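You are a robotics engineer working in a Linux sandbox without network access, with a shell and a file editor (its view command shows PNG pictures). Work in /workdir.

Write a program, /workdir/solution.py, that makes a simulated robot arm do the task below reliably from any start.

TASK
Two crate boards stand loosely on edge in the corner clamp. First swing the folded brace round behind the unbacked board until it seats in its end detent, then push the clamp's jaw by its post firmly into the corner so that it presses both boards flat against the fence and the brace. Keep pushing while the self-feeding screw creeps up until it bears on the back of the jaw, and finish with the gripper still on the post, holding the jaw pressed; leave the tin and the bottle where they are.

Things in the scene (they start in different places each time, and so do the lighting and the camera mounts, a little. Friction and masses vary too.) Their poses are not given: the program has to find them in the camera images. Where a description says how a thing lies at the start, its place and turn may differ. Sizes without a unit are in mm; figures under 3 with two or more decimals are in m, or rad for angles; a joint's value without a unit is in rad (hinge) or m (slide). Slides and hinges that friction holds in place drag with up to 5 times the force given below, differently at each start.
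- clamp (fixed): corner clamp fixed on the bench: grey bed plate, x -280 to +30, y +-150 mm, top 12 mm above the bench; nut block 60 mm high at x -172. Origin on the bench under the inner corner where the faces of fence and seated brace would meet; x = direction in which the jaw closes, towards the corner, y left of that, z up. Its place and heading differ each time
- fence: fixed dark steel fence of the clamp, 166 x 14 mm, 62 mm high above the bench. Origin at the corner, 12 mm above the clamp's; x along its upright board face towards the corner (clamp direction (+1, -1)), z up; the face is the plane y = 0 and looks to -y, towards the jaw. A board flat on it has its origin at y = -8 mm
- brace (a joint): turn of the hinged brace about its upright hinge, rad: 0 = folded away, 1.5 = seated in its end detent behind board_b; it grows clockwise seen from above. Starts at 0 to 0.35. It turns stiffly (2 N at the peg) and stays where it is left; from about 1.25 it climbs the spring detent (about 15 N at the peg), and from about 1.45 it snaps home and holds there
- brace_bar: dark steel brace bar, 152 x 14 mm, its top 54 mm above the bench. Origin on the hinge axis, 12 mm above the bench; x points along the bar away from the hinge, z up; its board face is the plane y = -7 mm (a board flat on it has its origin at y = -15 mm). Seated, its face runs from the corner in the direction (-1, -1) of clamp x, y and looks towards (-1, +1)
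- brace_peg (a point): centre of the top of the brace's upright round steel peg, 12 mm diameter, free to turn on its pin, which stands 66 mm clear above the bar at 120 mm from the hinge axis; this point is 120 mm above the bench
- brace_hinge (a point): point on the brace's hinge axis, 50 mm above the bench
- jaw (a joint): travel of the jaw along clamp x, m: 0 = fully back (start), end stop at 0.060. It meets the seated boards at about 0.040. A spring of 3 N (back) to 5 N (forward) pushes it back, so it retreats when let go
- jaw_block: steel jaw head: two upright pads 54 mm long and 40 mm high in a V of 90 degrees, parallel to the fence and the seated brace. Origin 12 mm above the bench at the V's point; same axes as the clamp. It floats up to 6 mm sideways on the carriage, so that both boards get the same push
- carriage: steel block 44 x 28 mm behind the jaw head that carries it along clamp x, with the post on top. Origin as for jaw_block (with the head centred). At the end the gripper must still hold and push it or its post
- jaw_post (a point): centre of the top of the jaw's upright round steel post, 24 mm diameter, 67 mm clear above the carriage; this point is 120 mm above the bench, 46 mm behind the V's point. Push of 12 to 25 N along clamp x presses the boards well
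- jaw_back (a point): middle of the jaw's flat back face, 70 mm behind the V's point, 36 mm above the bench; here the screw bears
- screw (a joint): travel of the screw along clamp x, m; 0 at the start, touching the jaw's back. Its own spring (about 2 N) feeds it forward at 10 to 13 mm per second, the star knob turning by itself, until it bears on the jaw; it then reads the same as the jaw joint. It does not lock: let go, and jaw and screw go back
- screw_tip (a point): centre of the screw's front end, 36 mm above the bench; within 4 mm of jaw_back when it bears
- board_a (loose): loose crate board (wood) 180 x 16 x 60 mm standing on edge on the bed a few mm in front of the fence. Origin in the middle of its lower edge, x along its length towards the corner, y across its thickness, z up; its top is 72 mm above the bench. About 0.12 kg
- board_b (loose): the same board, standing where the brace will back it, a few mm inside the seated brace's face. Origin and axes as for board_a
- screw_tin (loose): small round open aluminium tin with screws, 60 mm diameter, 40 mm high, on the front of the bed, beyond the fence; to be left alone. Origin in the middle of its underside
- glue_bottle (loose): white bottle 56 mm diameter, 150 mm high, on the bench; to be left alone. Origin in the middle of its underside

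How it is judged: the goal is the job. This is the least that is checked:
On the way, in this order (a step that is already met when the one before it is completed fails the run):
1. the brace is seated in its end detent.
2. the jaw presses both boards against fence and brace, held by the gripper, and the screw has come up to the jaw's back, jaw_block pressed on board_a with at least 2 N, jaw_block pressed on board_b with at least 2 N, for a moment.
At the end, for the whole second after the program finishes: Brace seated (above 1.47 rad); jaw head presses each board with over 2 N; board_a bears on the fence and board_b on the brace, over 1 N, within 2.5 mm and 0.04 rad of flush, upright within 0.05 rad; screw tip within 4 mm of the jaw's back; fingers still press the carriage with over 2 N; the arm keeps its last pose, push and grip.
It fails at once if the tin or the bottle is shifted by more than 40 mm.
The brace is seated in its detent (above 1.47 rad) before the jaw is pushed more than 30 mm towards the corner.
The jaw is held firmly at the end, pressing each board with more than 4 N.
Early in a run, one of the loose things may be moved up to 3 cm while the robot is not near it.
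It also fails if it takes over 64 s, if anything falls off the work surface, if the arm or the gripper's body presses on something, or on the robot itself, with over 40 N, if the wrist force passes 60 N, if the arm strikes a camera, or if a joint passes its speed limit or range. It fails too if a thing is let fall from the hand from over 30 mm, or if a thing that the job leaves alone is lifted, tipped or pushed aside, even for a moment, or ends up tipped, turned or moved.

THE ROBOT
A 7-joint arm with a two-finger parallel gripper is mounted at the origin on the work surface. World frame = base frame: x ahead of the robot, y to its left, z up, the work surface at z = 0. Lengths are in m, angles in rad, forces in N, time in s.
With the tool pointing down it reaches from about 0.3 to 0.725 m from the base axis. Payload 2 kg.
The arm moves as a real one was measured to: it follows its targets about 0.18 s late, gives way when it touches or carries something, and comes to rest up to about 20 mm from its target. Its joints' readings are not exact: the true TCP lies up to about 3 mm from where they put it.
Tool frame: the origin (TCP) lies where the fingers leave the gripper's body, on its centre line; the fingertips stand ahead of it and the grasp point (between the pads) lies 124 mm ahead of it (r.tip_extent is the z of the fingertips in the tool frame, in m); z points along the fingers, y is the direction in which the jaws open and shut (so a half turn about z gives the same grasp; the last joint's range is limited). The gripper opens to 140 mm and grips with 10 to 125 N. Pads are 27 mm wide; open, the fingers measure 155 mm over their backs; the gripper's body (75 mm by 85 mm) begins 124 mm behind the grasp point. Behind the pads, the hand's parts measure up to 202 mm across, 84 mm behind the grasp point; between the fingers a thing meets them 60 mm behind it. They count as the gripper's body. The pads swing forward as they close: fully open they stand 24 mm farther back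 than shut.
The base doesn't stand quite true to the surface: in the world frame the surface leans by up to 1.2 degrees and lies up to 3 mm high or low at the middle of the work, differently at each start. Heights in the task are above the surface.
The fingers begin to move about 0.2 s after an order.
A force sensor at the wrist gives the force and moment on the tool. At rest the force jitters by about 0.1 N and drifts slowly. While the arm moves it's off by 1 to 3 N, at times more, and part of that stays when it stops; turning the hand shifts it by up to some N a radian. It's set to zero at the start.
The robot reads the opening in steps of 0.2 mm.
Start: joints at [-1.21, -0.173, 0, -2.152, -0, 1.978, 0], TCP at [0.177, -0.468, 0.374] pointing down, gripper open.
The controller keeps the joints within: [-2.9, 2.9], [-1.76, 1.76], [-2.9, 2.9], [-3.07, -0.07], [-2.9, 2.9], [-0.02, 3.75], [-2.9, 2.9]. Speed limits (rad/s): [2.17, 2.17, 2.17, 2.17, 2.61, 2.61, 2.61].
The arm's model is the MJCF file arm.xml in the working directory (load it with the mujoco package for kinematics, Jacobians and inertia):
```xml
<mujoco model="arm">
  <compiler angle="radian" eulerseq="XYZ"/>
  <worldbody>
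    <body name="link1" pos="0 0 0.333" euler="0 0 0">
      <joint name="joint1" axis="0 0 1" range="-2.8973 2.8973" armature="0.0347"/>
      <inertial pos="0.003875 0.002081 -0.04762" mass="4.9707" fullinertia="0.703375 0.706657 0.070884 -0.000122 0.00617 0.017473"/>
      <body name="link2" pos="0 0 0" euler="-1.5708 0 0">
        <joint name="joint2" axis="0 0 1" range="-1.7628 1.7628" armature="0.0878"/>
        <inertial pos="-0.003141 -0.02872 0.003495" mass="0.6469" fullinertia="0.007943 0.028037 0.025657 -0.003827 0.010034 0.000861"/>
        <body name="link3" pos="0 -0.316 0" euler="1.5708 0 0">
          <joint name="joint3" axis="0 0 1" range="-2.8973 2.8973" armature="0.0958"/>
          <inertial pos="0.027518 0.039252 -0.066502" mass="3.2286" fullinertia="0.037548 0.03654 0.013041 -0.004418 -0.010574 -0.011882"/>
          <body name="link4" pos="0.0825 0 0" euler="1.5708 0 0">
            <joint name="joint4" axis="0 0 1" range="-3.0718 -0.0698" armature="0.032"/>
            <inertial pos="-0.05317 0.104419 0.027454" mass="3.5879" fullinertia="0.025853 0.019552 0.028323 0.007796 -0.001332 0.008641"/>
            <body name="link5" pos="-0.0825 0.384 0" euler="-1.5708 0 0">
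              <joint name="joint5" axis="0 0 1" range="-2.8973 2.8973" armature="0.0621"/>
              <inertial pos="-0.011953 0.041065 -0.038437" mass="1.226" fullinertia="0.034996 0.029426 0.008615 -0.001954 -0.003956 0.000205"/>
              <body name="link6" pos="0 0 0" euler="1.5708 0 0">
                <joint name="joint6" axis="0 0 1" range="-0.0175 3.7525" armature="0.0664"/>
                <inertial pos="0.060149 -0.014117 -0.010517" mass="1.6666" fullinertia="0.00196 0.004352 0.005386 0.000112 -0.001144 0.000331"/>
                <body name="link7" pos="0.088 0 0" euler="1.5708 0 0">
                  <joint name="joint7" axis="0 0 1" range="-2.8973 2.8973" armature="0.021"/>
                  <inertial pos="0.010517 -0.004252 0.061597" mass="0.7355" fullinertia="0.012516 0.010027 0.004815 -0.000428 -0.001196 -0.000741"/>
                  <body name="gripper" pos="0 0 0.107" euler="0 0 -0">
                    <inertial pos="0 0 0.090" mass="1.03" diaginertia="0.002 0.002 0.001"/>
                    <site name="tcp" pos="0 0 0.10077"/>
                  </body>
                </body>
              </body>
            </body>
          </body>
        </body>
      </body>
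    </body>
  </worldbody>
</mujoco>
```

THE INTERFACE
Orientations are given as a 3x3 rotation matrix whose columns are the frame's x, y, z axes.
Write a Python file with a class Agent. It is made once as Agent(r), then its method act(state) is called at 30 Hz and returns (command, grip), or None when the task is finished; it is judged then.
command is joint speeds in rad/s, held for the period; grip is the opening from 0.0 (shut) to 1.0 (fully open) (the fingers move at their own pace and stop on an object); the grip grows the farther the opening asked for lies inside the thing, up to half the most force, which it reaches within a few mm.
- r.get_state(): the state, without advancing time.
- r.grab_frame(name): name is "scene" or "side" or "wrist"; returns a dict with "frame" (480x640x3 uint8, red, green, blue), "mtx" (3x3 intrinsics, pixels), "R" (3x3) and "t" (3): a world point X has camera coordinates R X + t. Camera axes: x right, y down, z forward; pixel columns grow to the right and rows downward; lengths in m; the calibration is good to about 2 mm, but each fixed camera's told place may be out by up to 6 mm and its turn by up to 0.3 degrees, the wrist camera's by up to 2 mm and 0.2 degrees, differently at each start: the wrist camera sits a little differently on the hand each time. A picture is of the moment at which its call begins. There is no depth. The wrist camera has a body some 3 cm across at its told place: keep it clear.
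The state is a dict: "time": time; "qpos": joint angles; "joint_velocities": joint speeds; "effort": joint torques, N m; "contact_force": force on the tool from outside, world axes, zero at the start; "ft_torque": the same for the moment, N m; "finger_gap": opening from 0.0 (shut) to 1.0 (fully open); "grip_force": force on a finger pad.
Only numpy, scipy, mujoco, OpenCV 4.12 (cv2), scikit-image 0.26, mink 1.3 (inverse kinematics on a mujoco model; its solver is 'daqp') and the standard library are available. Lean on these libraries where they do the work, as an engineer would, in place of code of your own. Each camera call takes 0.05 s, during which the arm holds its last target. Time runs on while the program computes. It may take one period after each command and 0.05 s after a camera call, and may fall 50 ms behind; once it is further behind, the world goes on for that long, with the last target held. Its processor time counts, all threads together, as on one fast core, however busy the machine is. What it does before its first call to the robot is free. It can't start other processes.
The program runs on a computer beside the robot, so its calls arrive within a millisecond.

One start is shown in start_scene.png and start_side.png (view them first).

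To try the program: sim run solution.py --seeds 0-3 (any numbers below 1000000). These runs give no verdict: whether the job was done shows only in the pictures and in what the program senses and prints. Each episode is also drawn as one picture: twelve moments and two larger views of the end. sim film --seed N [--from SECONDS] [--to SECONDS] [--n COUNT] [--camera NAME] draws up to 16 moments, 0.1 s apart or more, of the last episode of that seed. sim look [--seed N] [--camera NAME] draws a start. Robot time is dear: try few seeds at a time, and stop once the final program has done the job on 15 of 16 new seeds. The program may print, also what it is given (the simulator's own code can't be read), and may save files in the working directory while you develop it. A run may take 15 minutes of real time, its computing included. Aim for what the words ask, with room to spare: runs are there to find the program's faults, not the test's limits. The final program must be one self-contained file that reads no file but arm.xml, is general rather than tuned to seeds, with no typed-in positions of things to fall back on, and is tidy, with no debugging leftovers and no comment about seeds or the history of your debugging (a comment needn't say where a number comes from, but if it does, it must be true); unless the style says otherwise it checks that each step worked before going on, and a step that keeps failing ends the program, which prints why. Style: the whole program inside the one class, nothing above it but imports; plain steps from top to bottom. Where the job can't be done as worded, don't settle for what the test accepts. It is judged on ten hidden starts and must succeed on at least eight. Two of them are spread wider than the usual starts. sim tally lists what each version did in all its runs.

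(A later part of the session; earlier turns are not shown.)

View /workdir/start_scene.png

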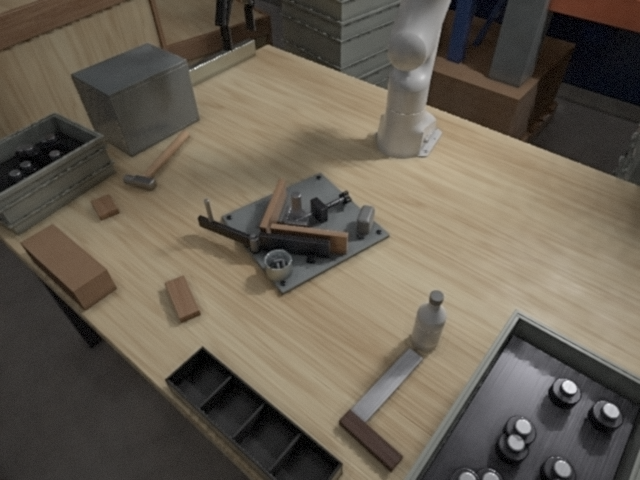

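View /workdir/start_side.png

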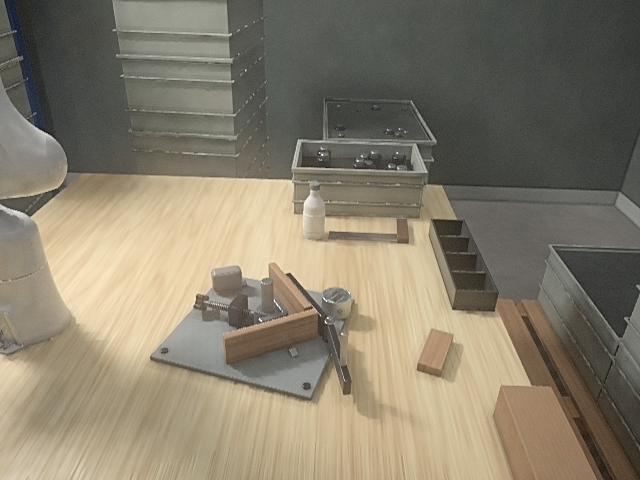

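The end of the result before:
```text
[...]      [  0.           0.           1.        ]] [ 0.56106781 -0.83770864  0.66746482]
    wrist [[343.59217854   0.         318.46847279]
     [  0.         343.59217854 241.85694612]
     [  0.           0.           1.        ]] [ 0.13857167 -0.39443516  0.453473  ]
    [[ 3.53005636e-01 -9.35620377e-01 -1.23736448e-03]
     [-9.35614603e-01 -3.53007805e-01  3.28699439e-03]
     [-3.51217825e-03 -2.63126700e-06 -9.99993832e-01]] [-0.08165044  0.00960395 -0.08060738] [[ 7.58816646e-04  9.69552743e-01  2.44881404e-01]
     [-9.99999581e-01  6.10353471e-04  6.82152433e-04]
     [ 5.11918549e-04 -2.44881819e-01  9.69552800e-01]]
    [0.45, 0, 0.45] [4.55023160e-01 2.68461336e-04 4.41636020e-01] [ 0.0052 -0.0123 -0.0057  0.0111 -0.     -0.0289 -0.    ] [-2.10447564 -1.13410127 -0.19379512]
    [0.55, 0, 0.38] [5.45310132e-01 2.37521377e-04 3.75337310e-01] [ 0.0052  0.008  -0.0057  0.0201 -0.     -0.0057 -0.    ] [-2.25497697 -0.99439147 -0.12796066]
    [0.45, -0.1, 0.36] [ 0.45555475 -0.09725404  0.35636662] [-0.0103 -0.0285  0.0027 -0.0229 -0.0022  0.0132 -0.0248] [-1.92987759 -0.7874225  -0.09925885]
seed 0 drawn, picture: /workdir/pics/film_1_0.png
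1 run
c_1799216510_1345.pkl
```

```bash
cd /workdir; python -c "
import cv2,numpy as np,pickle,glob
fr,log=pickle.load(open(glob.glob('data/c_*')[0],'rb'))
im=[f['frame'][:,:,::-1] for f in fr]
cv2.imwrite('m.png',np.vstack([np.hstack(im[:3]),np.hstack(im[3:])]))
cv2.imwrite('m2.png',cv2.resize(im[4],None,fx=2.5,fy=2.5,interpolation=cv2.INTER_CUBIC))"
```

View /workdir/m.png

View /workdir/m2.png

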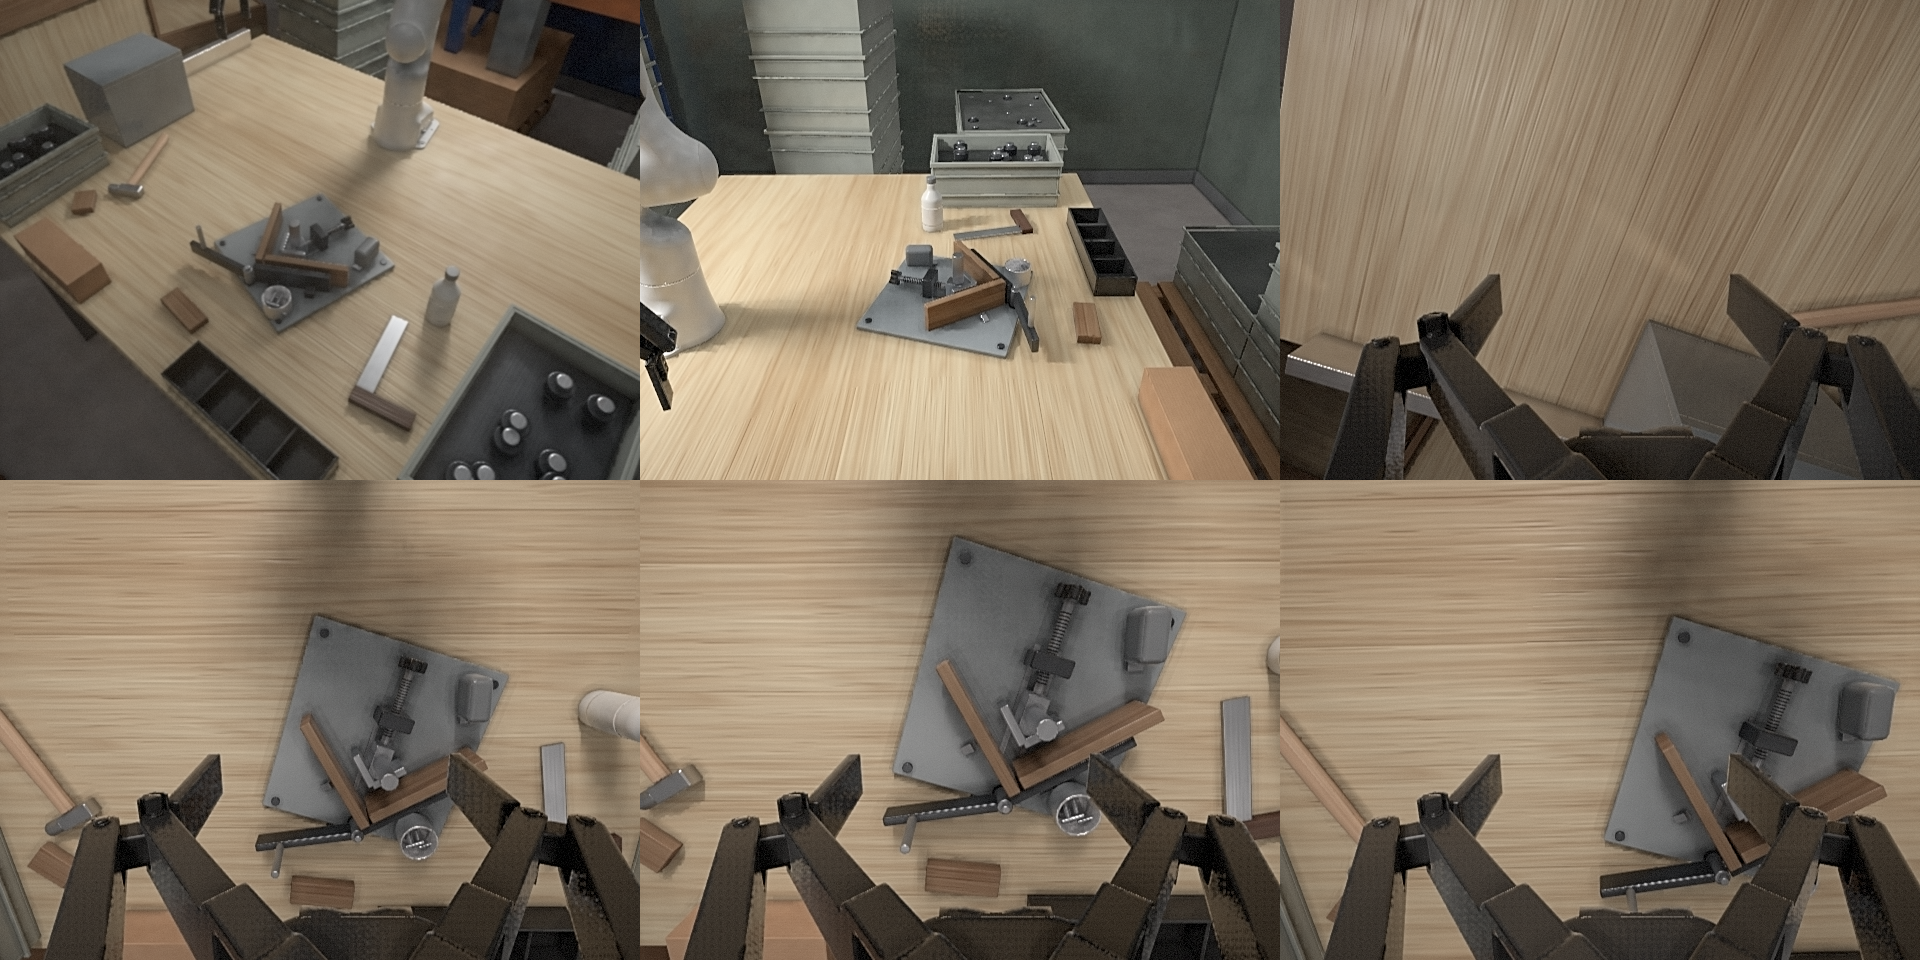

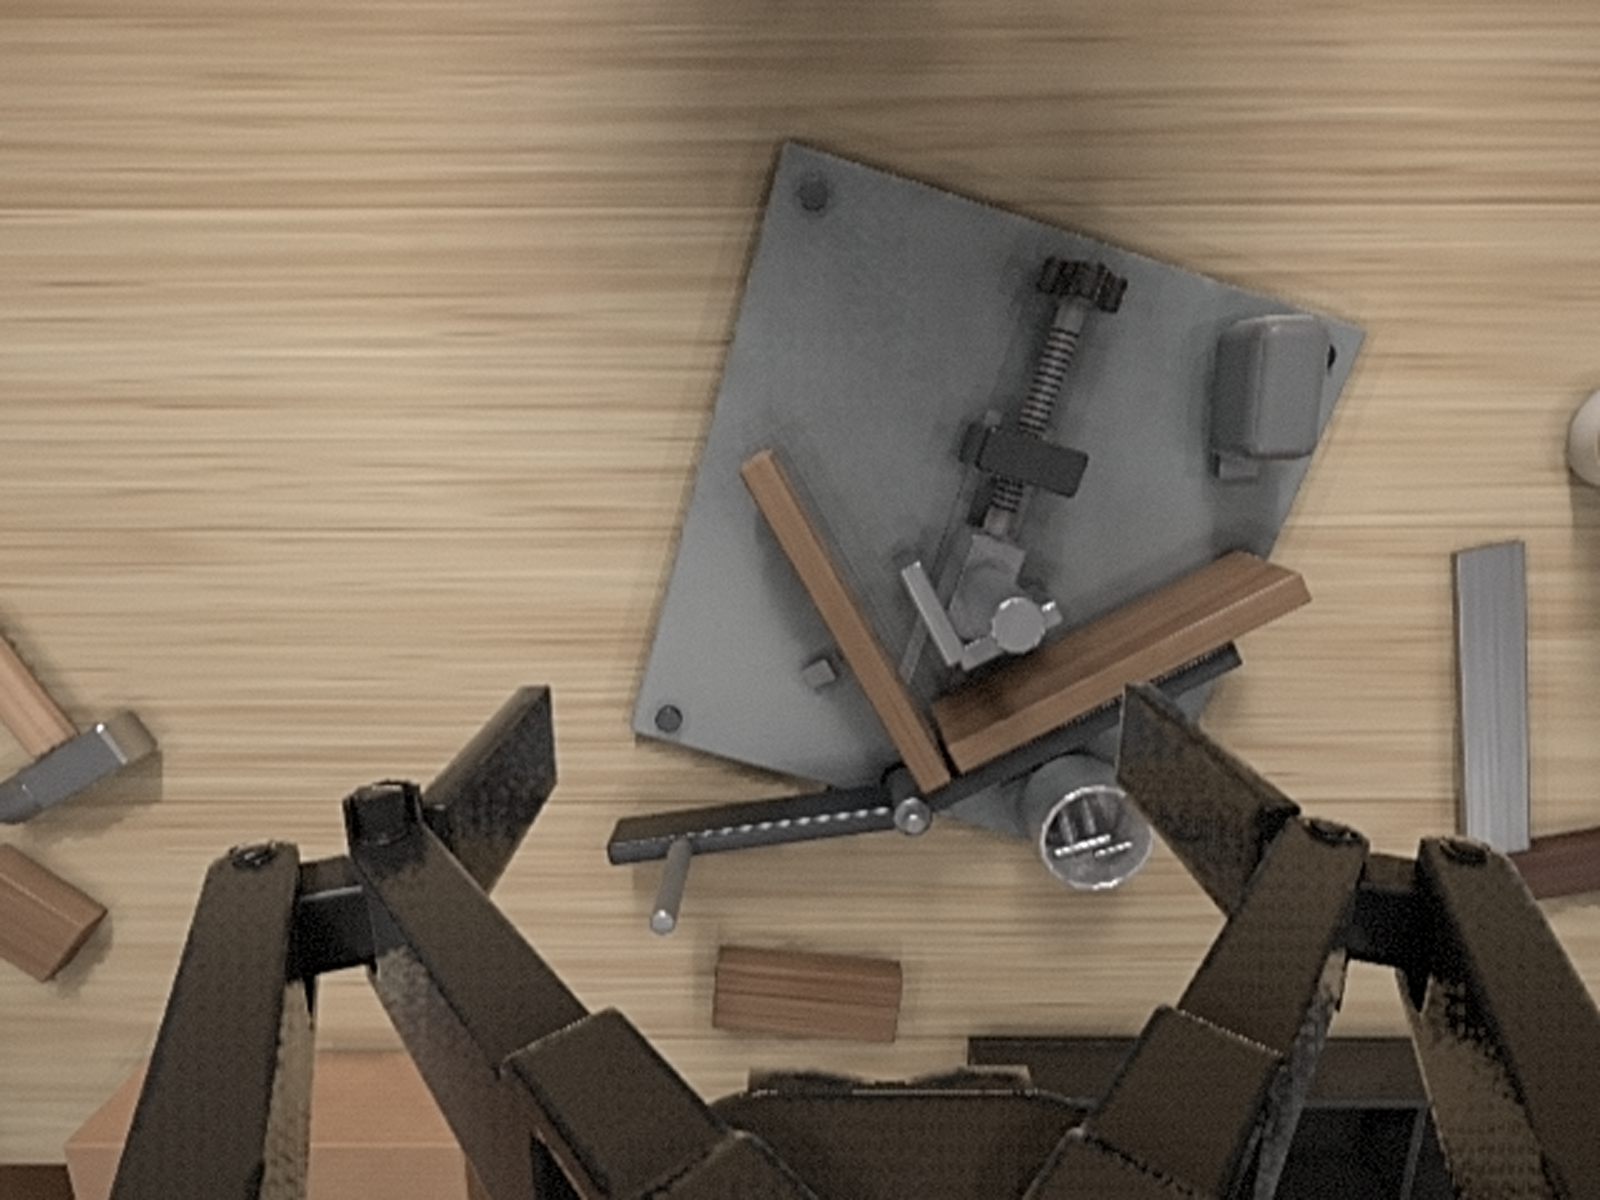

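```bash
cd /workdir; cat > dev/v0.py <<'E'
import cv2,numpy as np,pickle,glob,time,mujoco
from scipy.spatial.transform import Rotation as Rot
from scipy.optimize import least_squares
from scipy.ndimage import map_coordinates
fr,log=pickle.load(open(sorted(glob.glob('data/c_*'))[0],'rb'))
m=mujoco.MjModel.from_xml_path('arm.xml'); d=mujoco.MjData(m)
for f in fr[2:]:
    d.qpos[:]=f['q']; mujoco.mj_kinematics(m,d); p=d.site_xpos[0];R=d.site_xmat[0].reshape(3,3)
    print(R.T@(-f['R'].T@f['t']-p), Rot.from_matrix(R.T@f['R'].T).as_rotvec())
def proj(f,X):
    u=(X@f['R'].T+f['t'])@f['mtx'].T; return u[...,:2]/u[...,2:]
def wood(f):
    a=cv2.GaussianBlur(f['frame'].astype(np.float32),(0,0),.7); return (a[...,0]-a[...,2])/(a.sum(2)+20)
def samp(im,uv): return map_coordinates(im,[uv[...,1],uv[...,0]],order=1,mode='nearest')
def W(p,X): return Rot.from_euler('xyz',p[3:6]).apply(X.reshape(-1,3)).reshape(X.shape)+p[:3]
cv2.imwrite('m.png',np.vstack([np.hstack([np.clip(wood(f)*800+60,0,255) for f in fr[i:i+3]]) for i in (0,3)]))
C=np.array([[-.28,-.15,.012],[.03,-.15,.012],[.03,.15,.012],[-.28,.15,.012]])
def back(f,uv,z):
    c=-f['R'].T@f['t']; r=f['R'].T@np.linalg.solve(f['mtx'],[*uv,1]); return c+r*(z-c[2])/r[2]
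f=fr[4]; P=[back(f,np.array(u)/2.5,.012) for u in [(785,140),(633,725),(1365,325)]]; print(P, np.linalg.norm(P[0]-P[1]), np.linalg.norm(P[0]-P[2]))
yaw=np.arctan2(*(P[1]-P[0])[1::-1]); p=np.r_[P[0]-Rot.from_euler('z',yaw).apply(C[0]),0,0,yaw]
def fit(fs,p):
    u=np.linspace(.04,.96,40)[:,None]
    X=np.vstack([C[i]+(C[(i+1)%4]-C[i])*u for i in range(4)]); N=np.repeat([[0,-1,0],[1,0,0],[0,1,0],[-1,0,0]],40,0)
    for rng in (10,5,3):
        obs=[]
        for f in fs:
            a=proj(f,W(p,X)); t=proj(f,W(p,X+np.cross([0,0,1],N)*.001))-a; n=np.c_[t[:,1],-t[:,0]]; n/=np.linalg.norm(n,axis=1)[:,None]
            n*=np.sign((n*(proj(f,W(p,X+N*.001))-a)).sum(1))[:,None]
            s=np.arange(-rng,rng+.01,.25); w=wood(f); g=samp(w,a[:,None]+n[:,None]*(s+1)[:,None])-samp(w,a[:,None]+n[:,None]*(s-1)[:,None])
            k=g.argmax(1); ok=g.max(1)>.04; obs.append((f,X[ok],(a+n*s[k][:,None])[ok],n[ok]))
        def res(p): return np.concatenate([((proj(f,W(p,X))-e)*n).sum(1) for f,X,e,n in obs]+[p[3:5]/.02])
        r=least_squares(res,p,loss='cauchy',f_scale=.5,x_scale=.01); p=r.x
    print(np.round(p,4),len(r.fun),np.median(abs(r.fun))); return p
for fs in ([fr[3]],[fr[4]],[fr[5]],fr[3:]): q=fit(fs,p)
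# ortho views in the clamp frame
g=np.mgrid[-.3:.15:.0005,-.2:.2:.0005]
out=[]
for f,z in ((fr[4],.054),(fr[4],.12)):
    X=np.dstack([g[0],g[1],np.full_like(g[0],z)]); uv=proj(f,W(q,X)).astype(np.float32)
    o=cv2.remap(f['frame'][:,:,::-1],uv[...,0],uv[...,1],cv2.INTER_CUBIC); o[::100]=(0,255,0); o[:,::100]=(0,255,0); out.append(o)
cv2.imwrite('m2.png',np.hstack(out))
def tri(obs):
    r=least_squares(lambda X:np.concatenate([proj(f,W(q,X[None]))[0]-u for f,u in obs]),[0,0,.05]); return np.round(r.x,4),np.round(r.fun,1)
print('peg',tri([(fr[3],(275,394.5)),(fr[4],(264.5,368))]))
print('hinge',tri([(fr[3],(357,355)),(fr[4],(364.5,326)),(fr[5],(442,397))]))
print('post',tri([(fr[3],(390,301)),(fr[4],(406.5,249.5))]))
E
python dev/v0.py
```

View /workdir/m.png

View /workdir/m2.png

```text
[-0.08165521  0.00960575 -0.08062914] [-0.19469576  0.19372018 -1.5613339 ]
[-0.08165096  0.00959814 -0.08061914] [-0.19470329  0.1937109  -1.56137927]
[-0.08165198  0.00959141 -0.08061351] [-0.19468073  0.19370325 -1.56134981]
[-0.08165073  0.00960864 -0.08061043] [-0.19465879  0.19372466 -1.56132246]
[array([ 0.34835068, -0.01489404,  0.012     ]), array([ 0.64177487, -0.09980553,  0.012     ]), array([0.43143496, 0.27085146, 0.012     ])] 0.30546312243230306 0.2975793833848227
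[ 6.582e-01  4.830e-02 -6.000e-04 -1.200e-02 -8.000e-04 -2.888e-01] 100 0.24882308735402295
[ 6.587e-01  4.910e-02 -6.000e-04 -6.000e-03  2.100e-03 -2.870e-01] 88 0.23876473673313292
[ 6.577e-01  4.950e-02 -1.100e-03 -4.000e-04 -1.500e-03 -2.873e-01] 89 0.2464197717031149
[ 0.6581  0.0489 -0.0008 -0.0052 -0.0028 -0.2879] 274 0.2626518449346315
peg (array([ 0.0599, -0.1053,  0.128 ]), array([ 0.2, -0.1, -0.1,  0. ]))
hinge (array([0.015 , 0.0045, 0.0546]), array([ 0.4,  0.2, -0. , -0.4, -0.3,  0.3]))
post (array([-0.1064,  0.0014,  0.1155]), array([-0.1, -0. ,  0.1,  0. ]))
[ WARN:0@1.014] global loadsave.cpp:1063 imwrite_ Unsupported depth image for selected encoder is fallbacked to CV_8U.
```

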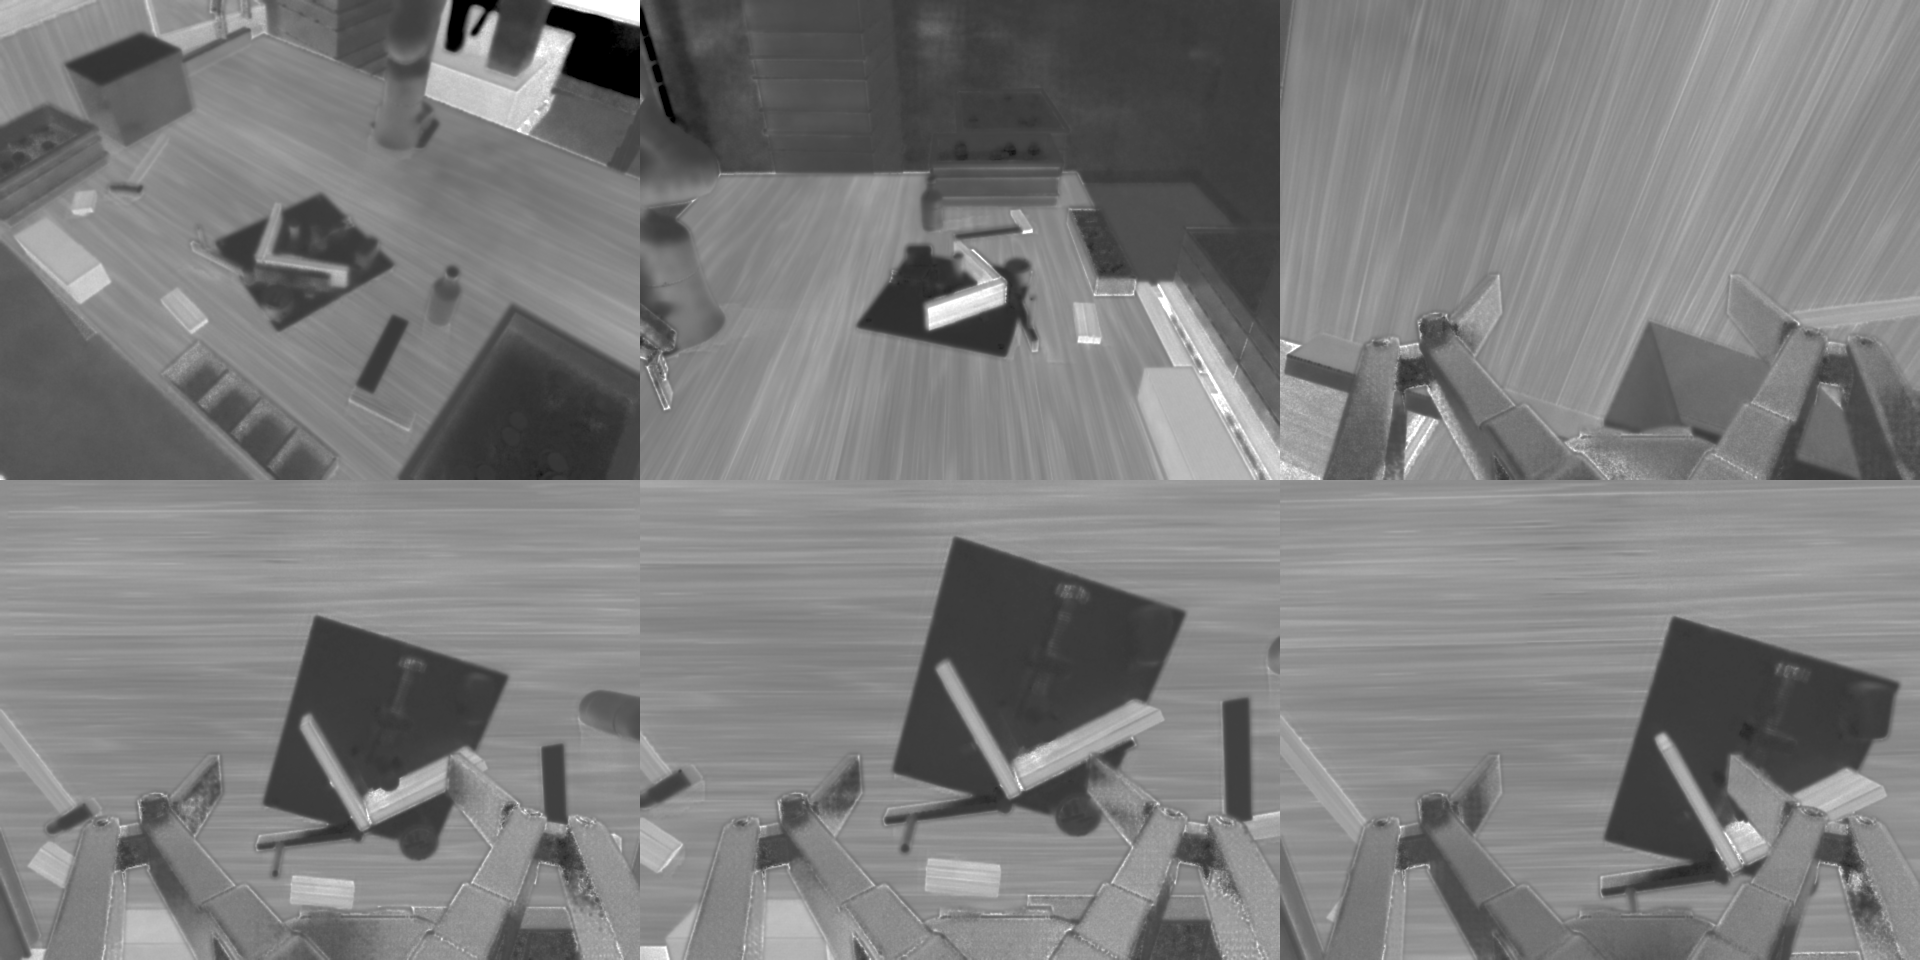

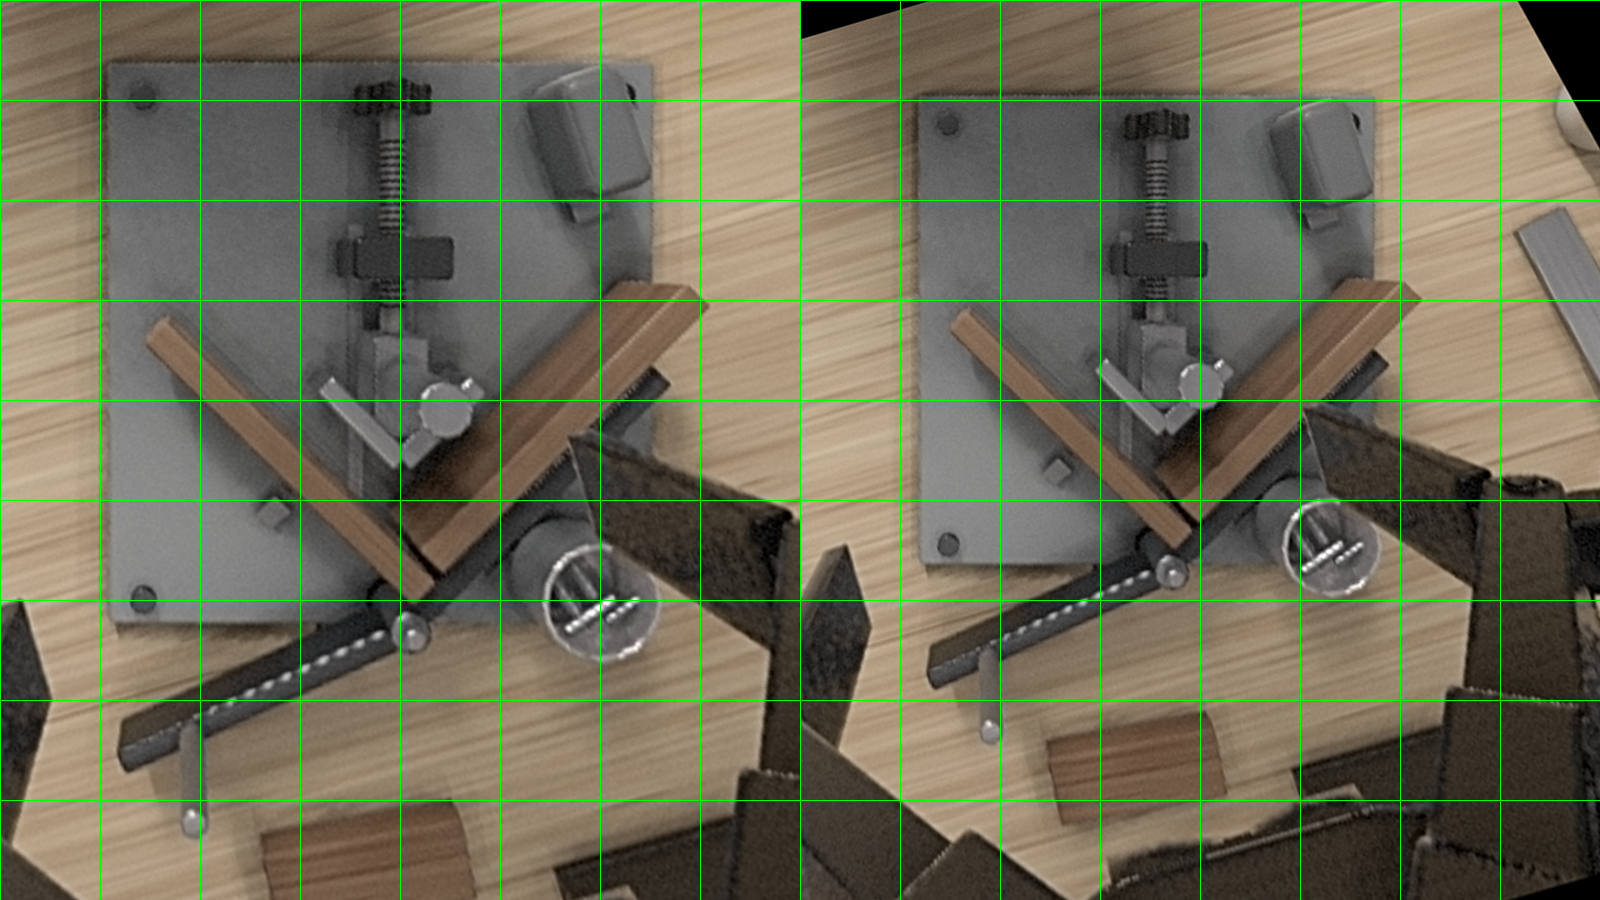

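```bash
cd /workdir; cat > solution.py <<'E'
from collections import deque

import cv2
import mink
import mujoco
import numpy as np
from scipy.ndimage import map_coordinates
from scipy.optimize import least_squares
from scipy.spatial.transform import Rotation


class Agent:
    """Seats the corner clamp's brace, then presses the jaw and holds it.

    The steps are generators: each yield is one control period, in which servo()
    drives the fingertips towards self.goal. Units are m, rad, N and s.
    """

    # The clamp, in its own frame.
    BED = np.array([[-0.28, -0.15, 0.012], [0.03, -0.15, 0.012],
                    [0.03, 0.15, 0.012], [-0.28, 0.15, 0.012]])
    BOARD_TOP = 0.072
    HINGE = np.array([0.014, 0.004, 0.0])
    PEG_RADIUS = 0.120
    SEATED = 1.5
    POST = np.array([-0.108, 0.0, 0.0])

    # Heights of the shut fingertips above the bench.
    HOLD_HEIGHT = 0.085
    CLEAR_HEIGHT = 0.165

    # The arm and the hand.
    DT = 1 / 30
    LAG = 6                 # periods by which the arm trails its target
    STIFFNESS = 1000.0      # rough give of the arm at the fingertips, N/m
    FULL_OPENING = 0.140
    JAW_PUSH = 21.0
    TRIES = 3

    def __init__(self, r):
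        self.r = r
        model = mujoco.MjModel.from_xml_path("arm.xml")
        self.target = mink.Configuration(model)
        self.measured = mink.Configuration(model)
        self.hand_task = mink.FrameTask("tcp", "site", 1.0, 0.5, lm_damping=0.01)
        self.posture_task = mink.PostureTask(model, [0, 0, 0.02, 0, 0.02, 0, 0], gain=0.05)
        speeds = {model.joint(i).name: 1.5 for i in range(model.njnt)}
        self.limits = [mink.ConfigurationLimit(model, min_distance_from_limits=0.08),
                       mink.VelocityLimit(model, speeds)]
        self.grip = 1.0
        self.trim = np.zeros(6)
        self.force_zero = np.zeros(3)
        self.forces = deque(maxlen=4)
        self.by_force = np.zeros((3, 3))
        self.push = np.zeros(3)
        self.steps = self.job()

    def act(self, state):
        self.sense(state)
        try:
            next(self.steps)
        except StopIteration:
            return None
        except RuntimeError as why:
            print(f"Stopped at {state['time']:.1f} s: {why}")
            return None
        return self.servo(), self.grip

    # ------------------------------------------------------------------ the job

    def job(self):
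        self.take_over_arm()
        yield from self.locate_clamp()
        yield from self.seat_brace()
        yield from self.grasp_post()
        knob_start = self.see_knob()
        travel = yield from self.press_jaw()
        yield from self.await_screw(knob_start, travel)
        print(f"Done: holding the jaw with {-self.force @ self.clamp_axes[:, 0]:.0f} N")

    def locate_clamp(self):
        """Find the clamp with the fixed cameras, then measure it from above."""
        for _ in range(self.TRIES):
            self.set_clamp(self.search_clamp([self.r.grab_frame(n) for n in ("scene", "side")]))
            yield from self.survey_pose()
            if self.fit_bed(self.r.grab_frame("wrist")):
                return
        raise RuntimeError("the clamp's bed was not found in the pictures")

    def survey_pose(self):
        yield from self.move(self.to_world([-0.05, -0.06, 0.27]), self.heading, speed=0.3)
        yield from self.settle(0.008)

    def seat_brace(self):
        """Swing the brace by its peg until the camera shows it in the detent."""
        angle = self.see_brace()
        for _ in range(self.TRIES):
            # The peg turns on its pin, so the hand keeps one heading: the one
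            # in which a pad faces the push into the detent.
            held = yield from self.grasp(self.peg(angle), self.heading + np.pi / 4, 0.012)
            if held:
                yield from self.swing(angle)
            yield from self.release()
            yield from self.survey_pose()
            angle = self.see_brace()
            print(f"Brace seen at {angle:.3f} rad")
            if angle > 1.46:
                return
        raise RuntimeError("the brace does not seat in its detent")

    def swing(self, angle):
        """Lead the peg round the hinge until it stands against the end stop."""
        offset = self.tip - self.to_world(self.peg(angle))
        reached = deque(maxlen=12)
        speed = 0.0
        for _ in range(int(12 / self.DT)):
            arm = self.to_clamp(self.tip - offset) - self.HINGE
            reached.append(self.SEATED - np.arctan2(arm[1], arm[0]) - 0.75 * np.pi)
            along = self.clamp_axes @ self.brace_axes(reached[-1])[:, 1] * -1
            resistance = -self.force @ along
            stalled = len(reached) == reached.maxlen and np.ptp(reached) < 0.015
            if resistance > 38 or (reached[-1] > 1.47 and stalled and resistance > 25):
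                break
            speed += np.clip((0.45 if angle < 1.15 else 0.15) - speed, -self.DT, self.DT)
            angle = min(angle + speed * self.DT, reached[-1] + 0.2)
            self.goal = self.to_world(self.peg(angle)) + offset
            self.by_force = np.eye(3) - np.outer(along, along)
            yield

    def grasp_post(self):
        for _ in range(self.TRIES):
            if (yield from self.grasp(self.POST, self.heading + np.pi / 2, 0.024)):
                return
            yield from self.release()
        raise RuntimeError("the jaw's post could not be grasped")

    def press_jaw(self):
        """Push the jaw up to the boards and build up the force; gives its travel."""
        forward = self.clamp_axes[:, 0]
        start = self.tip.copy()
        self.by_force = np.eye(3)
        recent = deque(maxlen=15)
        for i in range(int(10 / self.DT)):
            self.push = forward * min(self.JAW_PUSH, 15 * i * self.DT)
            yield
            recent.append((self.tip - start) @ forward)
            firm = abs(self.force @ forward + self.JAW_PUSH) < 2.5
            if firm and np.ptp(recent) < 0.001 and 0.032 < recent[-1] < 0.054:
                return recent[-1]
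        raise RuntimeError(f"the jaw does not press the boards: {recent[-1] * 1000:.0f} mm "
                           f"of travel, {-self.force @ forward:.0f} N")

    def await_screw(self, knob_start, travel):
        """Keep pushing until the knob has followed the jaw and come to rest."""
        fed = 0.0
        for _ in range(10):
            yield from self.wait(0.8)
            before, fed = fed, self.see_knob() - knob_start
            print(f"Screw fed {fed * 1000:.1f} of {travel * 1000:.1f} mm")
            firm = abs(self.force @ self.clamp_axes[:, 0] + self.JAW_PUSH) < 3
            if firm and abs(fed - before) < 0.002 and abs(fed - travel) < 0.008:
                return
        raise RuntimeError("the screw was not seen to bear on the pressed jaw")

    # ------------------------------------------------------------------ handling

    def grasp(self, foot, yaw, diameter):
        """Grip the upright pin at a clamp-frame place; tells whether it is held."""
        bearing = np.arctan2(self.tip[1], self.tip[0])
        yaw = bearing + (yaw - bearing + 2.2) % np.pi - 2.2 if abs(yaw - bearing) > 2.2 else yaw
        self.grip = (diameter + 0.040) / self.FULL_OPENING
        yield from self.move(self.to_world([*foot[:2], self.CLEAR_HEIGHT]), yaw)
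        yield from self.settle(0.003)
        self.force_zero += self.force
        clear = yield from self.move(self.to_world([*foot[:2], self.HOLD_HEIGHT]), yaw,
                                     speed=0.08, max_force=12)
        if not clear:
            return False
        yield from self.settle(0.0015)
        self.force_zero += self.force
        self.grip = 0.0
        self.by_force = np.eye(3)
        yield from self.wait(1.2)
        gap = self.state["finger_gap"] * self.FULL_OPENING
        return abs(gap - diameter) < 0.005 and self.state["grip_force"] > 15

    def release(self):
        """Take the load off the fingers, open them and rise clear."""
        self.by_force, self.push = np.eye(3), np.zeros(3)
        for _ in range(int(2 / self.DT)):
            if np.linalg.norm(self.force) < 4:
                break
            yield
        self.grip = max(self.grip, 0.4)
        yield from self.wait(0.6)
        self.by_force = np.zeros((3, 3))
        yield from self.move(self.to_world([*self.to_clamp(self.tip)[:2], self.CLEAR_HEIGHT]), self.yaw)
        self.grip = 1.0

    def move(self, end, yaw, speed=0.2, max_force=np.inf):
        """Go in a straight line; gives False if something blocks the way."""
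        start, start_yaw = self.goal, self.yaw
        seconds = max(0.7, np.linalg.norm(end - start) / speed, abs(yaw - start_yaw) / 0.8)
        for u in np.linspace(0, 1, int(seconds / self.DT) + 1)[1:]:
            share = u * u * (3 - 2 * u)
            self.goal = start + share * (end - start)
            self.yaw = start_yaw + share * (yaw - start_yaw)
            yield
            if np.linalg.norm(self.force) > max_force:
                return False
        return True

    def settle(self, tolerance):
        yield from self.wait(0.3)
        for _ in range(int(1.5 / self.DT)):
            still = np.abs(self.state["joint_velocities"]).max() < 0.03
            if still and np.linalg.norm(self.goal - self.tip) < tolerance:
                return
            yield

    def wait(self, seconds):
        for _ in range(round(seconds / self.DT)):
            yield

    # ------------------------------------------------------------------ arm control

    def sense(self, state):
        self.state = state
        self.measured.update(np.asarray(state["qpos"]))
        tcp = self.measured.get_transform_frame_to_world("tcp", "site")
        self.hand = Rotation.from_matrix(tcp.rotation().as_matrix())
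        self.tip = tcp.translation() + self.hand.apply([0, 0, self.r.tip_extent])
        self.forces.append(np.array(state["contact_force"]))
        self.force = np.mean(self.forces, axis=0) - self.force_zero

    def take_over_arm(self):
        self.target.update(self.measured.q)
        self.posture_task.set_target(self.measured.q)
        ahead = self.hand.apply([1, 0, 0])
        self.goal, self.yaw = self.tip, np.arctan2(ahead[1], ahead[0])
        self.trail = deque([(self.tip, self.hand)], maxlen=self.LAG)

    def servo(self):
        """Joint speeds for this period.

        The arm is soft, so its target is the goal plus a trim that integrates the
        error: of the force along the directions onto which self.by_force
        projects, of the pose in all others.
        """
        hand = Rotation.from_euler("xz", [np.pi, self.yaw])
        due_tip, due_hand = self.trail[0]
        pose_error = due_tip - self.tip
        force_error = (self.push + self.force) / self.STIFFNESS
        self.trim[:3] += 2.0 * self.DT * (pose_error + self.by_force @ (force_error - pose_error))
        self.trim[3:] += 2.0 * self.DT * (due_hand * self.hand.inv()).as_rotvec()
        self.trim = np.clip(self.trim, [-0.15] * 3 + [-0.4] * 3, [0.15] * 3 + [0.4] * 3)
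        self.trail.append((self.goal, hand))

        hand = Rotation.from_rotvec(self.trim[3:]) * hand
        tcp = self.goal + self.trim[:3] - hand.apply([0, 0, self.r.tip_extent])
        self.hand_task.set_target(mink.SE3.from_rotation_and_translation(
            mink.SO3.from_matrix(hand.as_matrix()), tcp))
        speeds = mink.solve_ik(self.target, [self.hand_task, self.posture_task], self.DT,
                               "daqp", damping=1e-4, limits=self.limits)
        self.target.integrate_inplace(speeds, self.DT)
        return speeds

    # ------------------------------------------------------------------ geometry

    def set_clamp(self, pose):
        """pose is x, y, z, roll, pitch, heading."""
        self.clamp, self.heading = pose, pose[5]
        self.clamp_axes = Rotation.from_euler("xyz", pose[3:]).as_matrix()

    def to_world(self, points):
        return np.asarray(points) @ self.clamp_axes.T + self.clamp[:3]

    def to_clamp(self, points):
        return (points - self.clamp[:3]) @ self.clamp_axes

    def brace_axes(self, angle):
        return Rotation.from_euler("z", self.SEATED - angle - 0.75 * np.pi).as_matrix()

    def peg(self, angle):
        return self.HINGE + self.PEG_RADIUS * self.brace_axes(angle)[:, 0]

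    # ------------------------------------------------------------------ vision

    @staticmethod
    def project(view, points):
        pixels = (points @ view["R"].T + view["t"]) @ view["mtx"].T
        return pixels[..., :2] / pixels[..., 2:]

    def sample(self, image, view, points):
        """The image's values at world points; NaN outside the picture."""
        pixels = self.project(view, points)
        return map_coordinates(image, [pixels[..., 1], pixels[..., 0]], order=1, cval=np.nan)

    @staticmethod
    def woodiness(view):
        """High on wood, near zero on grey steel, and little changed by shadows."""
        rgb = cv2.GaussianBlur(view["frame"].astype(np.float32), (0, 0), 0.7)
        return (rgb[..., 0] - rgb[..., 2]) / (rgb.sum(axis=2) + 20)

    @staticmethod
    def brightness(view):
        return np.log(view["frame"][..., 0].astype(np.float32) + 20)

    def search_clamp(self, views):
        """Rough pose: match a grey bed and a wooden V in plan views of the bench."""
        cell, half = 0.006, 56
        xs, ys = np.arange(0.0, 1.2, cell), np.arange(-0.75, 0.75, cell)
        maps = [self.woodiness(view) for view in views]
        plans = []
        for height in (self.BED[0, 2], self.BOARD_TOP):
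            grid = np.stack(np.meshgrid(xs, ys, height, indexing="ij"), -1)[:, :, 0]
            seen = [self.sample(image, view, grid) for image, view in zip(maps, views)]
            plans.append(sum(np.nan_to_num(s - np.nanmedian(s)) for s in seen).astype(np.float32))

        steps = np.arange(-half, half + 1) * cell
        dx, dy = np.meshgrid(steps, steps, indexing="ij")
        best = -np.inf
        for heading in np.radians(np.arange(-180, 180, 4)):
            x = np.cos(heading) * dx + np.sin(heading) * dy
            y = np.cos(heading) * dy - np.sin(heading) * dx
            outside = np.maximum(np.maximum(self.BED[0, 0] - x, x - self.BED[2, 0]),
                                 np.abs(y) - self.BED[2, 1])
            off_board = np.abs((-x - np.abs(y)) / np.sqrt(2) - 0.012)
            beside = (np.abs(y) < 0.12) & (x < 0)
            contrasts = [((outside > 0) & (outside < 0.03), (outside < 0) & (outside > -0.05), 1.0),
                         (beside & (off_board < 0.008), beside & (abs(off_board - 0.03) < 0.01), 0.5)]
            score = sum(weight * cv2.matchTemplate(
                plan, (wood / wood.sum() - grey / grey.sum()).astype(np.float32), cv2.TM_CCORR)
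                for plan, (wood, grey, weight) in zip(plans, contrasts))
            if score.max() > best:
                best = score.max()
                i, j = np.unravel_index(score.argmax(), score.shape)
                pose = np.array([xs[i + half], ys[j + half], 0, 0, 0, heading])
        return pose

    def fit_bed(self, view):
        """Refine the clamp's pose on the bed's outline; tells whether it fits."""
        image = self.woodiness(view)
        sides = np.roll(self.BED, -1, axis=0) - self.BED
        shares = np.linspace(0.03, 0.97, 50)[None, :, None]
        outline = (self.BED[:, None] + shares * sides[:, None]).reshape(-1, 3)
        outward = np.cross(sides, [0, 0, 1]).repeat(50, axis=0)
        outward /= np.linalg.norm(outward, axis=1, keepdims=True)
        eye = -view["R"].T @ view["t"]

        for reach in (0.030, 0.012, 0.005):
            shifts = np.arange(-reach, reach, 0.0003)
            lines = outline[:, None] + shifts[:, None] * outward[:, None]
            step = 0.0015 * outward[:, None]
            rise = np.nan_to_num(self.sample(image, view, self.to_world(lines + step))
                                 - self.sample(image, view, self.to_world(lines - step)))
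            found = rise.max(axis=1) > 0.025
            rays = self.to_world(lines[np.arange(len(lines)), rise.argmax(axis=1)]) - eye

            def misses(pose):
                """How far each edge found lies off the outline, in mm."""
                axes = Rotation.from_euler("xyz", pose[3:]).as_matrix()
                origin, local = (eye - pose[:3]) @ axes, rays @ axes
                hits = origin + local * (self.BED[0, 2] - origin[2]) / local[:, 2:]
                return 1000 * ((hits - outline) * outward).sum(axis=1)

            # The bench is nearly level and near z = 0.
            fit = least_squares(lambda p: np.r_[misses(p)[found], p[2:5] / [0.01, 0.02, 0.02]],
                                self.clamp, loss="cauchy", f_scale=reach * 150, x_scale=0.01)
            self.set_clamp(fit.x)
        agree = (found & (np.abs(misses(self.clamp)) < 1.5)).reshape(4, -1).mean(axis=1)
        print("Clamp at", self.clamp.round(4), agree)
        return agree.min() > 0.15 and agree.mean() > 0.45 and abs(self.clamp[2]) < 0.015

    def see_brace(self):
        """The brace's angle: where the outline of its dark bar stands out best."""
        view = self.r.grab_frame("wrist")
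        image = self.brightness(view)
        eye = self.to_clamp(-view["R"].T @ view["t"])
        angles = np.arange(-0.15, 1.65, 0.004)
        lengths = np.linspace(0.04, 0.145, 30)[:, None]
        scores = np.zeros(len(angles))
        for i, angle in enumerate(angles):
            along, across, up = self.brace_axes(angle).T
            for side in (across, -across):
                # Where a flank is in sight, its lower edge is the outline.
                height = 0.014 if (eye - self.HINGE) @ side > 0.007 else 0.054
                edge = self.HINGE + lengths * along + 0.007 * side + height * up
                outer, inner = (self.sample(image, view, self.to_world(edge + gap * side))
                                for gap in (0.002, -0.002))
                scores[i] += np.nan_to_num(outer - inner).mean()
        return angles[scores.argmax()]

    def see_knob(self):
        """Clamp x of the screw's dark star knob."""
        view = self.r.grab_frame("wrist")
        xs = np.arange(-0.285, -0.185, 0.0005)
        turns = np.linspace(-0.7, 0.7, 9)[:, None]
        rim = np.stack(np.broadcast_arrays(xs, 0.017 * np.sin(turns), 0.036 + 0.017 * np.cos(turns)), -1)
        profile = self.sample(self.brightness(view), view, self.to_world(rim)).mean(axis=0)
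        dip = np.convolve(profile, np.repeat([1, -1, 1], [10, 20, 10]), "valid")
        return xs[np.nan_to_num(dip).argmax() + 20]
E
python - <<'E'
s=open('/workdir/solution.py').read()
s=s.replace('''        self.by_force = np.zeros((3, 3))
        yield from self.move(self.to_world([*self.to_clamp''','''        self.by_force = np.zeros((3, 3))
        self.trim[:3] += self.goal - self.tip
        self.goal = self.tip
        self.trail.extend([(self.tip, self.trail[-1][1])] * self.LAG)
        yield from self.move(self.to_world([*self.to_clamp''')
open('/workdir/solution.py','w').write(s)
E
cat > dev/wrap.txt <<'E'


import pickle, time, os
_Base = Agent
class _R:
    def __init__(s, r, fr): s.r=r; s.fr=fr; s.tip_extent=r.tip_extent
    def get_state(s): return s.r.get_state()
    def grab_frame(s, n):
        f=s.r.grab_frame(n); f['name']=n; f['time']=s.r.get_state()['time']; s.fr.append(f); return f
class Agent(_Base):
    def __init__(s, r):
        s.fr=[]; s.log=[]; super().__init__(_R(r,s.fr))
    def act(s, st):
        out=super().act(st)
        g=s.steps; names=[]
        while g is not None and getattr(g,'gi_frame',None) is not None: names.append(g.__name__); g=g.gi_yieldfrom
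        s.log.append(dict(t=st['time'],tip=s.tip.copy(),goal=np.array(s.goal),f=s.force.copy(),raw=np.array(st['contact_force']),tq=np.array(st['ft_torque']),trim=s.trim.copy(),q=np.array(st['qpos']),qt=s.target.q.copy(),gap=st['finger_gap'],gf=st['grip_force'],z=s.hand.apply([0,0,1]),ph='/'.join(names[1:])))
        if out is None:
            n=f'data/r_{s.clamp[0]*1000:.0f}_{s.clamp[1]*1000:.0f}.pkl'; print(n)
            pickle.dump((s.fr,s.log,s.clamp),open(n,'wb'))
        return out
E
cat > dev/off.py <<'E'
import sys; sys.path.insert(0,'/workdir')
import pickle,glob,time,numpy as np
from solution import Agent
class R:
    tip_extent=.1431
    def grab_frame(s,n): return s.f
if __name__=='__main__':
    fr,log=pickle.load(open(sorted(glob.glob('data/c_*'))[0],'rb'))
    r=R(); a=Agent(r); t=time.process_time(); p=a.search_clamp(fr[:2]); print(p,time.process_time()-t)
    for f in fr[3:]:
        r.f=f; a.set_clamp(p); t=time.process_time(); print(a.fit_bed(f),a.see_brace(),a.see_knob(),time.process_time()-t)
    print(np.diff([l[0]['time'] for l in log])[:10])
E
python dev/off.py; python -c "import matplotlib"
```

```text
[ 0.654       0.048       0.          0.          0.         -0.27925268] 2.055369464
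Clamp at [ 0.6583  0.0485 -0.001  -0.0109 -0.0013 -0.2883] [1.   0.54 0.62 1.  ]
True 0.28600000000000037 -0.25149999999999995 0.2028478330000003
Clamp at [ 0.6587  0.0494 -0.0011 -0.0087  0.0019 -0.2859] [1.   0.58 0.5  1.  ]
True 0.28200000000000036 -0.25449999999999995 0.19641735100000002
Clamp at [ 0.6577  0.0493 -0.0014 -0.0054  0.0036 -0.2872] [1.   0.42 0.18 1.  ]
True 0.29000000000000037 -0.25099999999999995 0.20449490499999978
[0.1833 0.0334 0.0333 0.0333 0.0334 0.0333 0.0333 0.0334 0.0333 0.0333]
Traceback (most recent call last):
  File "<string>", line 1, in <module>
    import matplotlib
ModuleNotFoundError: No module named 'matplotlib'
```

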